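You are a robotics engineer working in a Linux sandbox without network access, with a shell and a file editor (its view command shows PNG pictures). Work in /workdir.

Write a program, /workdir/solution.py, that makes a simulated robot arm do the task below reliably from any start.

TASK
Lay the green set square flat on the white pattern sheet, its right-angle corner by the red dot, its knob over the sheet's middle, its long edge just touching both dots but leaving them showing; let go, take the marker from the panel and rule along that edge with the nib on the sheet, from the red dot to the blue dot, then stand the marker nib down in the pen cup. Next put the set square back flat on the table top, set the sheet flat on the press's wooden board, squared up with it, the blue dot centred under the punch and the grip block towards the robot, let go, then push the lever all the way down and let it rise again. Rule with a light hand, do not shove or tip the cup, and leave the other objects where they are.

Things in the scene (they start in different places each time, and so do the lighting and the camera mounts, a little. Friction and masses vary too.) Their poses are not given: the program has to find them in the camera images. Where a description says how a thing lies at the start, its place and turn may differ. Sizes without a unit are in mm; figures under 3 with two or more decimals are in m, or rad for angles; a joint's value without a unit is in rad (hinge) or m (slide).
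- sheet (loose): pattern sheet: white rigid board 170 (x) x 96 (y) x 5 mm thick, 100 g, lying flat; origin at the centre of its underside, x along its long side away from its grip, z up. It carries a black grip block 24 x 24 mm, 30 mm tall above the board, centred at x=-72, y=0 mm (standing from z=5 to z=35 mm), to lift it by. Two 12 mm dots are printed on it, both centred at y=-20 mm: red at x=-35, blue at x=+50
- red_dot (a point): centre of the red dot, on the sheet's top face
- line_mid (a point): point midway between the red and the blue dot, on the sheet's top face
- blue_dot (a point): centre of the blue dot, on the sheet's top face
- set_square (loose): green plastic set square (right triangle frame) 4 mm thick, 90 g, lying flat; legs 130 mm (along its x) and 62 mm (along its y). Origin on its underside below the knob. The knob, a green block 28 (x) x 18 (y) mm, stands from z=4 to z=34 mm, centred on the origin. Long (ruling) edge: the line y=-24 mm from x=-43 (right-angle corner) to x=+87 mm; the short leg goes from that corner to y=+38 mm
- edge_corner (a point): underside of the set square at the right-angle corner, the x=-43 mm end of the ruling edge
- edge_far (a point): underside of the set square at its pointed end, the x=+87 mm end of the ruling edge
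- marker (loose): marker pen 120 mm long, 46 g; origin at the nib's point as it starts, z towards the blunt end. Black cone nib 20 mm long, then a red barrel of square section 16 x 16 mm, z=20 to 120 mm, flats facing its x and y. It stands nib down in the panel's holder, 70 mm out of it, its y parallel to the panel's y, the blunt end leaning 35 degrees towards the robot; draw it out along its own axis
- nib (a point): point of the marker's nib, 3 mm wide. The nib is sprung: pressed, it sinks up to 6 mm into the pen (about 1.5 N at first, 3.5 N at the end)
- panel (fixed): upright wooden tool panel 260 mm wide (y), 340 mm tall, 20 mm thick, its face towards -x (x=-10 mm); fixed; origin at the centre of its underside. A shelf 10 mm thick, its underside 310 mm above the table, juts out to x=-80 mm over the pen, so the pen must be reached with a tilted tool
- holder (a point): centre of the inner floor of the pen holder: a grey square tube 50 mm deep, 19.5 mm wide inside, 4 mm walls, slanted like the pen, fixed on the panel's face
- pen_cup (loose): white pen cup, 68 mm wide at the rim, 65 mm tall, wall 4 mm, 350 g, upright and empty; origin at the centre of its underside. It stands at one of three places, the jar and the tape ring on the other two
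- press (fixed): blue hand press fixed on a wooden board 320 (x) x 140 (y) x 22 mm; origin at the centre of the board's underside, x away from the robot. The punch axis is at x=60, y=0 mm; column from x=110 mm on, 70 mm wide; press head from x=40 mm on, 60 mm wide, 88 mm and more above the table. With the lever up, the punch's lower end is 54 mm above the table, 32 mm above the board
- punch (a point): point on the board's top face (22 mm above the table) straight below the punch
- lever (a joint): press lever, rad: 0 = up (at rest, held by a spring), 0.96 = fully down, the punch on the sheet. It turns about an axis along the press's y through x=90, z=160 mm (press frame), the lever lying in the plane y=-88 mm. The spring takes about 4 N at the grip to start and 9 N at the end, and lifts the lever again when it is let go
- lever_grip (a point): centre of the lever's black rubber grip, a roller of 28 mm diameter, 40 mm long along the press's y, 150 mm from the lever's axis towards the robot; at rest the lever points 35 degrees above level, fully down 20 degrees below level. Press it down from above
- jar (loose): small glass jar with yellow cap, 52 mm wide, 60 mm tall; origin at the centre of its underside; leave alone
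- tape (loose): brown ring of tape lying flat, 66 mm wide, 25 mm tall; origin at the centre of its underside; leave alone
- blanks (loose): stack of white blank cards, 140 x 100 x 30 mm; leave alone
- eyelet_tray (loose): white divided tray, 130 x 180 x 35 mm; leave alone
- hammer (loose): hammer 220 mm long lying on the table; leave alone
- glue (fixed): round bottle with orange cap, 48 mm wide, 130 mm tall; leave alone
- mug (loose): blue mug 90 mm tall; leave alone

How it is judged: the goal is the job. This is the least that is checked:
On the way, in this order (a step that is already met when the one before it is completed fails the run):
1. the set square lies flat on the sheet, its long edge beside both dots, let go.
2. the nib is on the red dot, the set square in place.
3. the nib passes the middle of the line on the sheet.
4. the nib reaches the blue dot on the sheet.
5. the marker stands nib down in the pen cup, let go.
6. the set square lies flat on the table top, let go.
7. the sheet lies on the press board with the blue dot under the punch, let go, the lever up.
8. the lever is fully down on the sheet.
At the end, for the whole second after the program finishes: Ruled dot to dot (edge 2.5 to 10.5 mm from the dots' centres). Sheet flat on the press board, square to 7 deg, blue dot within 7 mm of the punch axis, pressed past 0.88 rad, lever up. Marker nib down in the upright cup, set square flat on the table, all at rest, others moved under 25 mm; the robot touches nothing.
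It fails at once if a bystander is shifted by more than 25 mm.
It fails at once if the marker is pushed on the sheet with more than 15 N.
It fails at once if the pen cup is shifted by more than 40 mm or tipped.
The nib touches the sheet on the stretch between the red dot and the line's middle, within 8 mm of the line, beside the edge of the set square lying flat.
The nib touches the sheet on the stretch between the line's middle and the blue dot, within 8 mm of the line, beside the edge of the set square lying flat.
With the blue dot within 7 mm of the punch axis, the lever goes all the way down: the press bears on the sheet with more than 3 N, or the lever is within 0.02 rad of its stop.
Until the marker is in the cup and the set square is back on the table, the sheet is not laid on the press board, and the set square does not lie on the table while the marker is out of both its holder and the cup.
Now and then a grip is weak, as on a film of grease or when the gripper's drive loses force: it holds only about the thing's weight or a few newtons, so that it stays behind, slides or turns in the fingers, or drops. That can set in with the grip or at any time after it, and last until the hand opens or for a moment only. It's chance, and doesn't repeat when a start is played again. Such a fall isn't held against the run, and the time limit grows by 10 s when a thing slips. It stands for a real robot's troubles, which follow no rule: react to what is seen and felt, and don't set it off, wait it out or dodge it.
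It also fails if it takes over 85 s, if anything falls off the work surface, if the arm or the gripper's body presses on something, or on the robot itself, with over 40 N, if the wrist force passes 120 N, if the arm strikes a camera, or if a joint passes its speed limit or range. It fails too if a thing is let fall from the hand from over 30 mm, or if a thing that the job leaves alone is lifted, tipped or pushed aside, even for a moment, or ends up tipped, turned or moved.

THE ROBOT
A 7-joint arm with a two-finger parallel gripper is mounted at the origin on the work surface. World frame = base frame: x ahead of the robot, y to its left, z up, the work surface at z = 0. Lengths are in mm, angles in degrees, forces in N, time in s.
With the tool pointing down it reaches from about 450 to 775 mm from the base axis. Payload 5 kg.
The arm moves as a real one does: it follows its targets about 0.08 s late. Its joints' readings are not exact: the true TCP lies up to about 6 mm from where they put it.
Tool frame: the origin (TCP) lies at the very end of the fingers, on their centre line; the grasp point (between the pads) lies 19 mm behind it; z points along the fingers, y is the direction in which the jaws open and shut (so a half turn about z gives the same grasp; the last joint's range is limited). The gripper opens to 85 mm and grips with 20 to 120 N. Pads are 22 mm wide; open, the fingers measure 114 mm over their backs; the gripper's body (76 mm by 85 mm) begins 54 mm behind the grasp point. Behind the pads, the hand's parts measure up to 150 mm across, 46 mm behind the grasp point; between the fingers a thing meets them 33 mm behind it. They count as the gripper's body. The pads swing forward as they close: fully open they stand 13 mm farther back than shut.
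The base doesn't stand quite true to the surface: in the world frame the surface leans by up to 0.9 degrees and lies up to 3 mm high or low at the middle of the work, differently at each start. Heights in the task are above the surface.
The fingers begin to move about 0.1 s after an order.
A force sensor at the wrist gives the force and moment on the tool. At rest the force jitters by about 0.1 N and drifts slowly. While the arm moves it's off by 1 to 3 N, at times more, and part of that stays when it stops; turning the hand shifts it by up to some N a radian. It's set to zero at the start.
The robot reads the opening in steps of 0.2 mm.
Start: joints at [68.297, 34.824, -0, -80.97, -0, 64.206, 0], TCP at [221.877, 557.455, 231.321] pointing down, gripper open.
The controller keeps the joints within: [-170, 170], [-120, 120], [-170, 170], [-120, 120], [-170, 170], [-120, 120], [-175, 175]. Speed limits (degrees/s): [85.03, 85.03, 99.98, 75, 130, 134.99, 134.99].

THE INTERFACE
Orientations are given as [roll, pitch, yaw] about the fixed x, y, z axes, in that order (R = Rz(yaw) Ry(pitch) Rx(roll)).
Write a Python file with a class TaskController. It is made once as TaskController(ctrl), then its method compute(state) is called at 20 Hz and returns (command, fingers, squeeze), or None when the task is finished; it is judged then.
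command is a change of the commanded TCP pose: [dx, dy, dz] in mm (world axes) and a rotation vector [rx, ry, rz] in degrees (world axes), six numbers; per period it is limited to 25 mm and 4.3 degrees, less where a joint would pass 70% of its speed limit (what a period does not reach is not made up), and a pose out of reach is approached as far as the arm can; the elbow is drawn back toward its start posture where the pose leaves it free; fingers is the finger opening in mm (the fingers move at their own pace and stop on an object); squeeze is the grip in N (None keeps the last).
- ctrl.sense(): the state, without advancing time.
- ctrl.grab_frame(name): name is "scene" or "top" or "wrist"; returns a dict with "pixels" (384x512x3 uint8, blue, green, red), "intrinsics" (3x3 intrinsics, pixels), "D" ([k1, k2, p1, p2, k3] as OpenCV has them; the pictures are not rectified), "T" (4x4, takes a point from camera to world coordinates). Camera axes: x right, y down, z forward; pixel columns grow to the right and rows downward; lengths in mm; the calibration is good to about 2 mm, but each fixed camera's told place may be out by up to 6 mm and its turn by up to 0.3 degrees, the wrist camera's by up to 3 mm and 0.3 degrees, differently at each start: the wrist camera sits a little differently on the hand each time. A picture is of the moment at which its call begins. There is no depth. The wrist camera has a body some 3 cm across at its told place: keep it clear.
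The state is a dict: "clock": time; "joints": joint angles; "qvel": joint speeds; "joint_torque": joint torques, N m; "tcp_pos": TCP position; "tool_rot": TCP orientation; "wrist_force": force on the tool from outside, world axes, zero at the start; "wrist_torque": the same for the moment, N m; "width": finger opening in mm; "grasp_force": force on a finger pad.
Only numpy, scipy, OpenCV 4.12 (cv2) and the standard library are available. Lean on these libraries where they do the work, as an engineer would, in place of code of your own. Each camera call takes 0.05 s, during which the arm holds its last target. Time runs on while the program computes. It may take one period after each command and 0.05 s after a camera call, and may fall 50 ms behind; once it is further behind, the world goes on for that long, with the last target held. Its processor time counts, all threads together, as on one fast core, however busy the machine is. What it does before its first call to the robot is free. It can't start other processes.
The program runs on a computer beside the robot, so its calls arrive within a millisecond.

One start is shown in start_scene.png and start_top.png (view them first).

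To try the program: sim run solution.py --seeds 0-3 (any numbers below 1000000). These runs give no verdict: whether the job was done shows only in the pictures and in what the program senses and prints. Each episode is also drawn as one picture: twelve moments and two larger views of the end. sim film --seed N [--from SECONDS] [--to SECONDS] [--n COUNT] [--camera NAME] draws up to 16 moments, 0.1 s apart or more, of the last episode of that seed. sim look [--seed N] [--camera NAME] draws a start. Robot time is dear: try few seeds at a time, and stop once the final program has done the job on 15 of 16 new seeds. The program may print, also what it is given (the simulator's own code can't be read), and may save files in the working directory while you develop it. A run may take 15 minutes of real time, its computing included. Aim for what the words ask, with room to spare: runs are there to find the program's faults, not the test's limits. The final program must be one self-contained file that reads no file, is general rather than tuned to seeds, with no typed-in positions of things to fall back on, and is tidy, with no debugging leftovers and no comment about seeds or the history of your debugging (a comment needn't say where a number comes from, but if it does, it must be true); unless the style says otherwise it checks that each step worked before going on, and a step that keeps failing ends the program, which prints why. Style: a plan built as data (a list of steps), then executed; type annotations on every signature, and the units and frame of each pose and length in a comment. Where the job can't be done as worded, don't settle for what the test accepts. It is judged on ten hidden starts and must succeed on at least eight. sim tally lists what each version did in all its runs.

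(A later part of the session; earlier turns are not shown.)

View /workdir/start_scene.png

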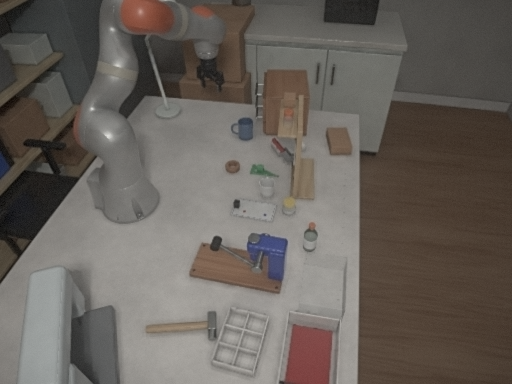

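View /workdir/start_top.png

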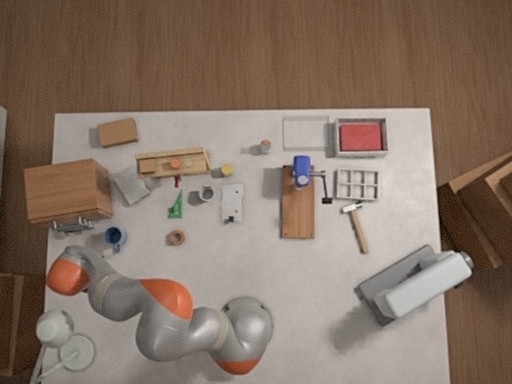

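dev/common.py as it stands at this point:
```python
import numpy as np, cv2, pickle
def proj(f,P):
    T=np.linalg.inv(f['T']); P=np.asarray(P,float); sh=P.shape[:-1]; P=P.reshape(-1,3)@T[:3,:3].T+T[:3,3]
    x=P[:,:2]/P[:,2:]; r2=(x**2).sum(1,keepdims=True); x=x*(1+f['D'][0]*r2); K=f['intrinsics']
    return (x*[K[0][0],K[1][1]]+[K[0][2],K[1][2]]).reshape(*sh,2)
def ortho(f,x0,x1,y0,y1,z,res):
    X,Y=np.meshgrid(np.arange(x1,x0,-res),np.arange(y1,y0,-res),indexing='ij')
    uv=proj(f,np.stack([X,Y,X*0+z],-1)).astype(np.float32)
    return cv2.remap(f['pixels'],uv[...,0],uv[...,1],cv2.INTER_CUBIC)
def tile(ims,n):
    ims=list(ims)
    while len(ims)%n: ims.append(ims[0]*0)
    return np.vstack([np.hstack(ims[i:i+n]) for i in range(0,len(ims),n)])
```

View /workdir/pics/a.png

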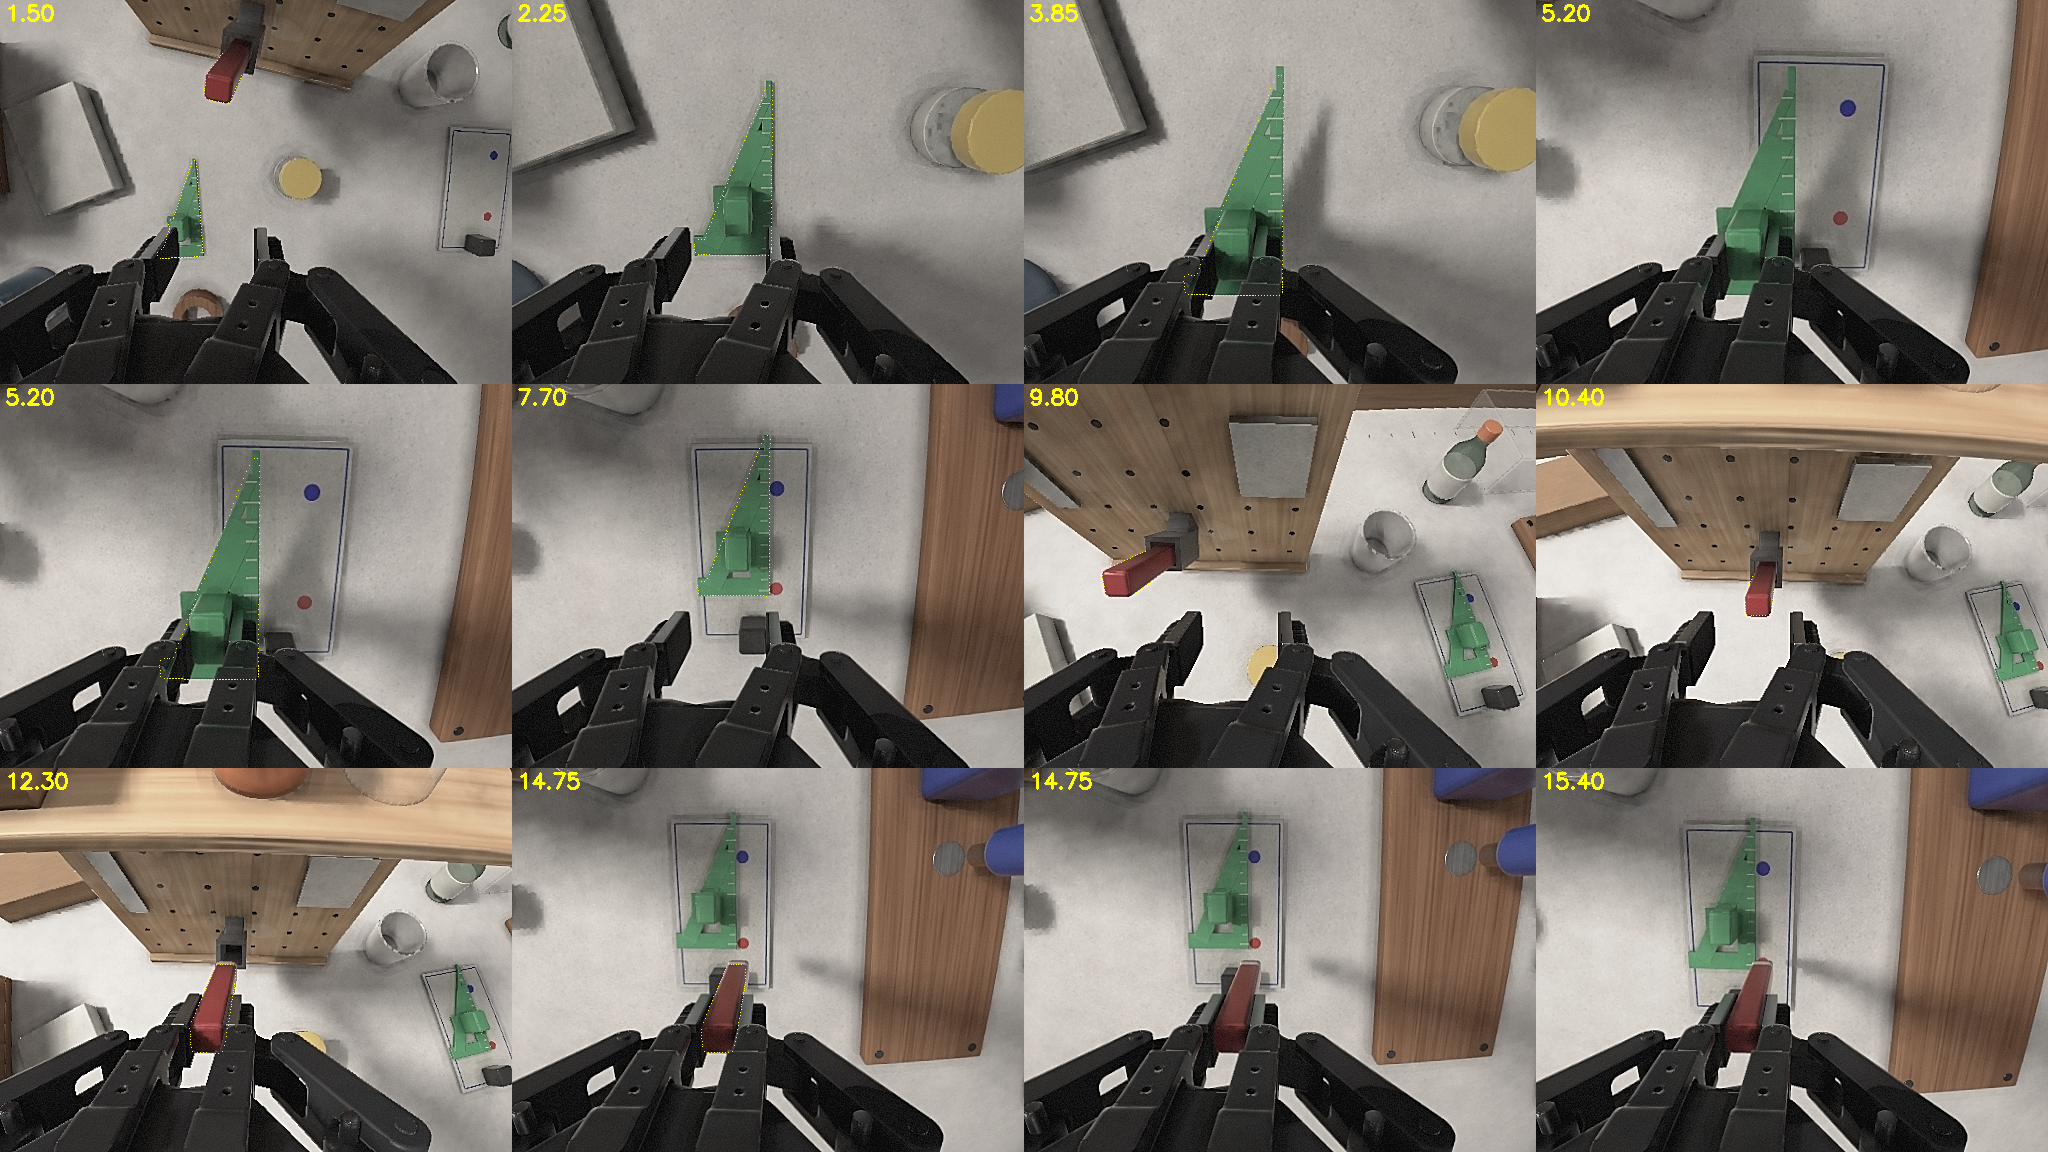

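```bash
cd /workdir/dev; cat > tr.py <<'E'
import pickle,sys,numpy as np
np.set_printoptions(precision=1,suppress=True,linewidth=220)
L=pickle.load(open(f'/workdir/data/run_{sys.argv[1]}.pkl','rb'));k=int(sys.argv[4]) if len(sys.argv)>4 else 1
for st,tg,*_ in [s for s in L['states'] if float(sys.argv[2])<=s[0]['clock']<=float(sys.argv[3])][::k]: print(f"{st['clock']:.2f}",st['tcp_pos'],f'{tg[2]:.1f}',st['wrist_force'],f"w{st['width']:.1f} g{st['grasp_force']:.1f}",*([st['joints'].round(),st['qvel'].round()] if len(sys.argv)>5 else []))
E
python3 tr.py 2 2.9 3.6; echo; python3 tr.py 2 6.2 7.2; echo; python3 tr.py 2 7.8 8.9 2 q; echo; python3 tr.py 2 11 12.3 2; echo; python3 tr.py 2 15.1 17.7 2
python3 -c "
from common import *
L=pickle.load(open('../data/run_2.pkl','rb'))
z=lambda im,x,y,n:cv2.resize(im[y:y+n,x:x+n],(660,660),interpolation=cv2.INTER_CUBIC)
F=[f[2]['pixels'] for f in L['frames']]
cv2.imwrite('../pics/a.png',tile([z(F[-2],170,180,110),z(F[-1],170,180,110),z(F[-4],170,180,110)],3))"
```

View /workdir/pics/a.png

```text
2.90 [449.8 326.2  11.9] 11.8 [-0.8 -0.2 -0.9] w42.0 g0.0
2.95 [449.9 326.3  11.7] 11.8 [-0.5 -0.5 -0.4] w42.0 g0.0
3.00 [450.  326.3  11.8] 11.8 [-0.4 -0.5 -0.2] w42.0 g0.0
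3.05 [449.9 326.3  11.8] 11.8 [-0.4 -0.6 -0.4] w36.1 g0.0
3.10 [450.  326.3  11.8] 11.8 [-0.5 -0.5 -0.5] w28.7 g0.0
3.15 [450.  326.3  11.8] 11.8 [-0.3 -0.5 -0.4] w21.2 g0.0
3.20 [450.1 326.4  12. ] 11.8 [-0.5 -1.7 10. ] w17.2 g49.1
3.25 [450.1 326.4  12. ] 11.8 [-0.9 -1.7  8.2] w17.2 g48.8
3.30 [450.1 326.4  12. ] 11.8 [-0.8 -1.6  8.2] w17.2 g48.8
3.35 [450.  326.4  12.2] 14.0 [ 0.1 -0.6 -1.6] w17.2 g48.7
3.40 [449.8 326.3  13.8] 18.4 [-0.3 -0.5 -2.8] w17.2 g48.7
3.45 [449.7 326.2  17.5] 25.0 [-0.8  0.3 -2.8] w17.2 g48.7
3.50 [449.7 326.2  23.4] 33.8 [-0.6 -0.4 -2.7] w17.2 g48.7
3.55 [449.7 326.2  31.5] 44.8 [ 0.3  0.2 -3. ] w17.2 g48.7
3.60 [449.8 326.3  41.2] 53.6 [-0.8 -0.6 -0. ] w17.2 g48.7

6.20 [537.3 -60.5  21.7] 21.1 [-0.4 -0.2 -0.5] w17.2 g48.7
6.25 [537.3 -60.5  21.3] 20.4 [-0.4 -0.9 -0.6] w17.2 g48.7
6.30 [537.3 -60.6  20.6] 19.7 [ 0.1 -0.9 -1.1] w17.2 g48.7
6.35 [537.3 -60.5  19.9] 19.0 [-0.4 -0.  -1. ] w17.2 g48.7
6.40 [537.2 -60.5  19.2] 18.3 [-0.7 -0.7 -1.2] w17.2 g48.7
6.45 [537.2 -60.6  18.5] 17.6 [-0.4 -0.5 -0.7] w17.2 g48.7
6.50 [537.3 -60.5  17.8] 16.9 [-0.8 -0.9 -1.1] w17.2 g48.7
6.55 [537.2 -60.5  17.1] 16.2 [-0.2 -0.6 -1.2] w17.2 g48.7
6.60 [537.3 -60.5  16.4] 15.5 [-0.9 -1.  -1.2] w17.2 g48.7
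6.65 [537.3 -60.6  15.7] 14.8 [-0.8 -0.6 -1.5] w17.2 g48.7
6.70 [537.2 -60.5  15. ] 14.1 [-0.2 -0.3 -1.4] w17.2 g48.7
6.75 [537.2 -60.5  14.3] 13.4 [ 0.2 -0.2 -1.1] w17.2 g48.7
6.80 [537.2 -60.5  13.6] 12.7 [ 0.4 -0.3 -1.2] w17.2 g48.7
6.85 [537.2 -60.5  13. ] 12.0 [-7.4 -1.5 26.6] w17.2 g52.6
6.90 [537.2 -60.6  12.9] 13.0 [-10.   -0.2  32.4] w17.2 g53.5
6.95 [537.2 -60.5  13.1] 13.0 [-4.  -0.2 10.2] w17.2 g50.3
7.00 [537.3 -60.5  13.1] 13.0 [-3.3 -0.4  8. ] w17.2 g50.0
7.05 [537.3 -60.6  13.1] 13.0 [-0.6 -0.4  0.2] w23.0 g0.0
7.10 [537.3 -60.5  13. ] 13.0 [-0.6 -0.5  0.3] w30.4 g0.0
7.15 [537.3 -60.5  13. ] 13.0 [-0.6 -0.4  0.4] w38.0 g0.0
7.20 [537.2 -60.5  13.5] 17.0 [-0.6 -0.5 -2.1] w41.8 g0.0

7.80 [512.5 -61.6  96.9] 98.2 [-0.5 -2.7 -0.7] w42.0 g0.0 [  -5.   37.   -2. -102.    2.   41.  -12.] [ 3. -3.  0. -4.  0. -5.  4.]
7.90 [514.2 -51.8 100.7] 106.0 [-2.  -5.7 -0.9] w42.0 g0.0 [  -4.   36.   -2. -103.    2.   40.  -10.] [ 18. -17.   1. -19.   3. -26.  23.]
8.00 [518.9 -26.2 110.5] 119.8 [-0.3 -3.5  1.1] w42.0 g0.0 [  -1.   33.   -2. -106.    3.   36.   -7.] [ 41. -29.  -3. -32.   2. -48.  49.]
8.10 [525.2  10.9 124.7] 134.5 [1.3 0.4 4.3] w42.0 g0.0 [   4.   30.   -3. -109.    2.   31.   -1.] [ 58. -27. -14. -29.  -7. -49.  64.]
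8.20 [530.6  43.6 137.3] 148.2 [-0.9 -0.2  1.3] w42.0 g0.0 [  10.   28.   -5. -111.    1.   27.    6.] [ 59. -17. -24. -18. -14. -37.  62.]
8.30 [535.   69.2 147.1] 160.9 [-1.4  1.2  0.4] w42.0 g0.0 [  16.   27.   -8. -112.   -0.   24.   12.] [ 59. -10. -30. -11. -18. -27.  59.]
8.40 [538.8  90.5 155.1] 173.1 [ 0.3  0.2 -0. ] w42.0 g0.0 [  21.   26.  -11. -113.   -2.   21.   17.] [ 59.  -5. -35.  -6. -20. -20.  56.]
8.50 [542.  108.9 162. ] 185.0 [-0.1 -1.8 -0.4] w42.0 g0.0 [  27.   26.  -14. -114.   -4.   19.   23.] [ 59.  -1. -38.  -3. -20. -16.  53.]
8.60 [545.  125.6 168.3] 193.4 [ 0.5 -0.5 -1.5] w42.0 g0.0 [  33.   26.  -18. -114.   -6.   18.   28.] [ 59.   2. -40.  -1. -18. -12.  50.]
8.70 [547.4 140.1 173.7] 197.0 [-0.4  1.6 -0.1] w42.0 g0.0 [  39.   26.  -22. -114.   -8.   17.   33.] [ 39.   3. -26.   0. -13.  -7.  33.]
8.80 [548.2 145.7 175.8] 197.0 [-0.5  0.1  0.4] w42.0 g0.0 [  41.   26.  -23. -114.   -9.   17.   34.] [ 5.  0. -4. -0. -2. -1.  4.]
8.90 [548.3 145.7 176. ] 197.0 [-0.3 -0.5  0. ] w42.0 g0.0 [  41.   27.  -23. -114.   -9.   17.   34.] [ 0.  0. -0. -0. -0. -0.  0.]

11.00 [601.4 262.8 183.2] 182.6 [ 0.  -0.8 -1.3] w42.0 g0.0
11.10 [602.1 262.7 182.6] 182.6 [-0.8 -0.5 -0. ] w42.0 g0.0
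11.20 [602.1 262.9 182.6] 182.6 [-0.5 -0.3  0.1] w36.1 g0.0
11.30 [602.1 262.9 182.6] 182.6 [-0.7 -0.4  0.1] w21.2 g0.0
11.40 [602.1 262.9 182.6] 182.6 [-1.1 -0.5  1. ] w15.1 g59.8
11.50 [602.  262.9 182.8] 183.6 [-0.  -0.6 -0.7] w15.1 g59.8
11.60 [600.1 263.  185.3] 188.8 [-0.1 -0.6 -1.5] w15.1 g59.8
11.70 [595.5 263.5 191.9] 198.2 [-0.1 -0.  -1.5] w15.1 g59.8
11.80 [588.6 264.4 201.8] 208.6 [-1.4 -0.6  0.3] w15.1 g59.8
11.90 [581.4 265.3 212.3] 219.1 [-1.  -0.7  0.5] w15.1 g59.8
12.00 [574.2 266.2 222.7] 229.5 [-0.7 -1.2  0.3] w15.1 g59.8
12.10 [567.6 267.1 232.2] 236.8 [-1.4  0.2 -0.3] w15.1 g59.8
12.20 [563.6 267.6 238. ] 239.9 [-0.7 -1.2  0.5] w15.1 g59.8
12.30 [562.3 267.7 239.9] 239.9 [-0.7 -0.5 -0.2] w15.1 g59.8

15.10 [506.6 -96.5 135.6] 127.9 [-2.3  0.8  1.4] w15.1 g59.8
15.20 [511.1 -96.7 124. ] 116.9 [ 1.7  1.1 -1.4] w15.1 g59.8
15.30 [511.7 -96.7 114.8] 111.7 [-0.9 -0.2 -1.3] w15.1 g59.8
15.40 [511.6 -96.7 111.8] 111.7 [-0.3 -0.5 -0.4] w15.1 g59.8
15.55 [511.7 -96.7 111.7] 111.7 [-0.3 -0.3  0.1] w15.1 g59.8
15.65 [511.8 -96.7 111.6] 111.2 [-0.2 -0.2  0.3] w15.1 g59.8
15.75 [511.8 -96.7 110.8] 110.2 [-0.7 -0.2  0.1] w15.1 g59.8
15.85 [511.8 -96.7 109.9] 109.2 [-0.7  0.  -0. ] w15.1 g59.8
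15.95 [511.8 -96.7 108.9] 108.2 [-0.1 -0.3 -0. ] w15.1 g59.8
16.05 [511.8 -96.7 107.9] 107.2 [-0.7 -0.4  0.1] w15.1 g59.8
16.15 [511.8 -96.7 106.9] 106.2 [-0.8 -0.6 -0.5] w15.1 g59.8
16.25 [511.8 -96.7 105.9] 105.2 [-0.2 -0.7 -0.3] w15.1 g59.8
16.35 [511.8 -96.7 104.9] 104.2 [ 0.  -0.5 -0.1] w15.1 g59.8
16.45 [511.8 -96.7 103.9] 103.2 [-0.3 -0.3 -0.8] w15.1 g59.8
16.55 [511.8 -96.7 102.9] 102.2 [-0.2 -0.8 -0.4] w15.1 g59.8
16.65 [511.8 -96.7 101.9] 101.2 [-0.4 -0.6 -0.4] w15.1 g59.8
16.75 [511.8 -96.7 100.9] 100.2 [-0.8 -0.9 -0.2] w15.1 g59.8
16.85 [511.8 -96.7  99.8] 99.2 [-0.5 -0.8 -0.4] w15.1 g59.8
16.95 [511.8 -96.7  98.9] 98.2 [-0.4 -0.8 -0.2] w15.1 g59.8
17.05 [511.8 -96.7  97.9] 97.2 [-0.4 -0.4 -0.6] w15.1 g59.8
17.15 [511.8 -96.7  96.8] 96.2 [-0.9 -0.4 -0.7] w15.1 g59.8
17.25 [511.8 -96.7  95.9] 95.2 [-0.4 -0.3 -0.6] w15.1 g59.8
17.35 [511.8 -96.7  94.9] 94.2 [-0.7  0.2 -0.4] w15.1 g59.8
17.45 [511.8 -96.7  93.9] 93.2 [-0.3 -0.3 -1.1] w15.1 g59.8
17.55 [511.8 -96.7  92.9] 92.2 [-0.3 -0.3 -0.5] w15.1 g59.8
```

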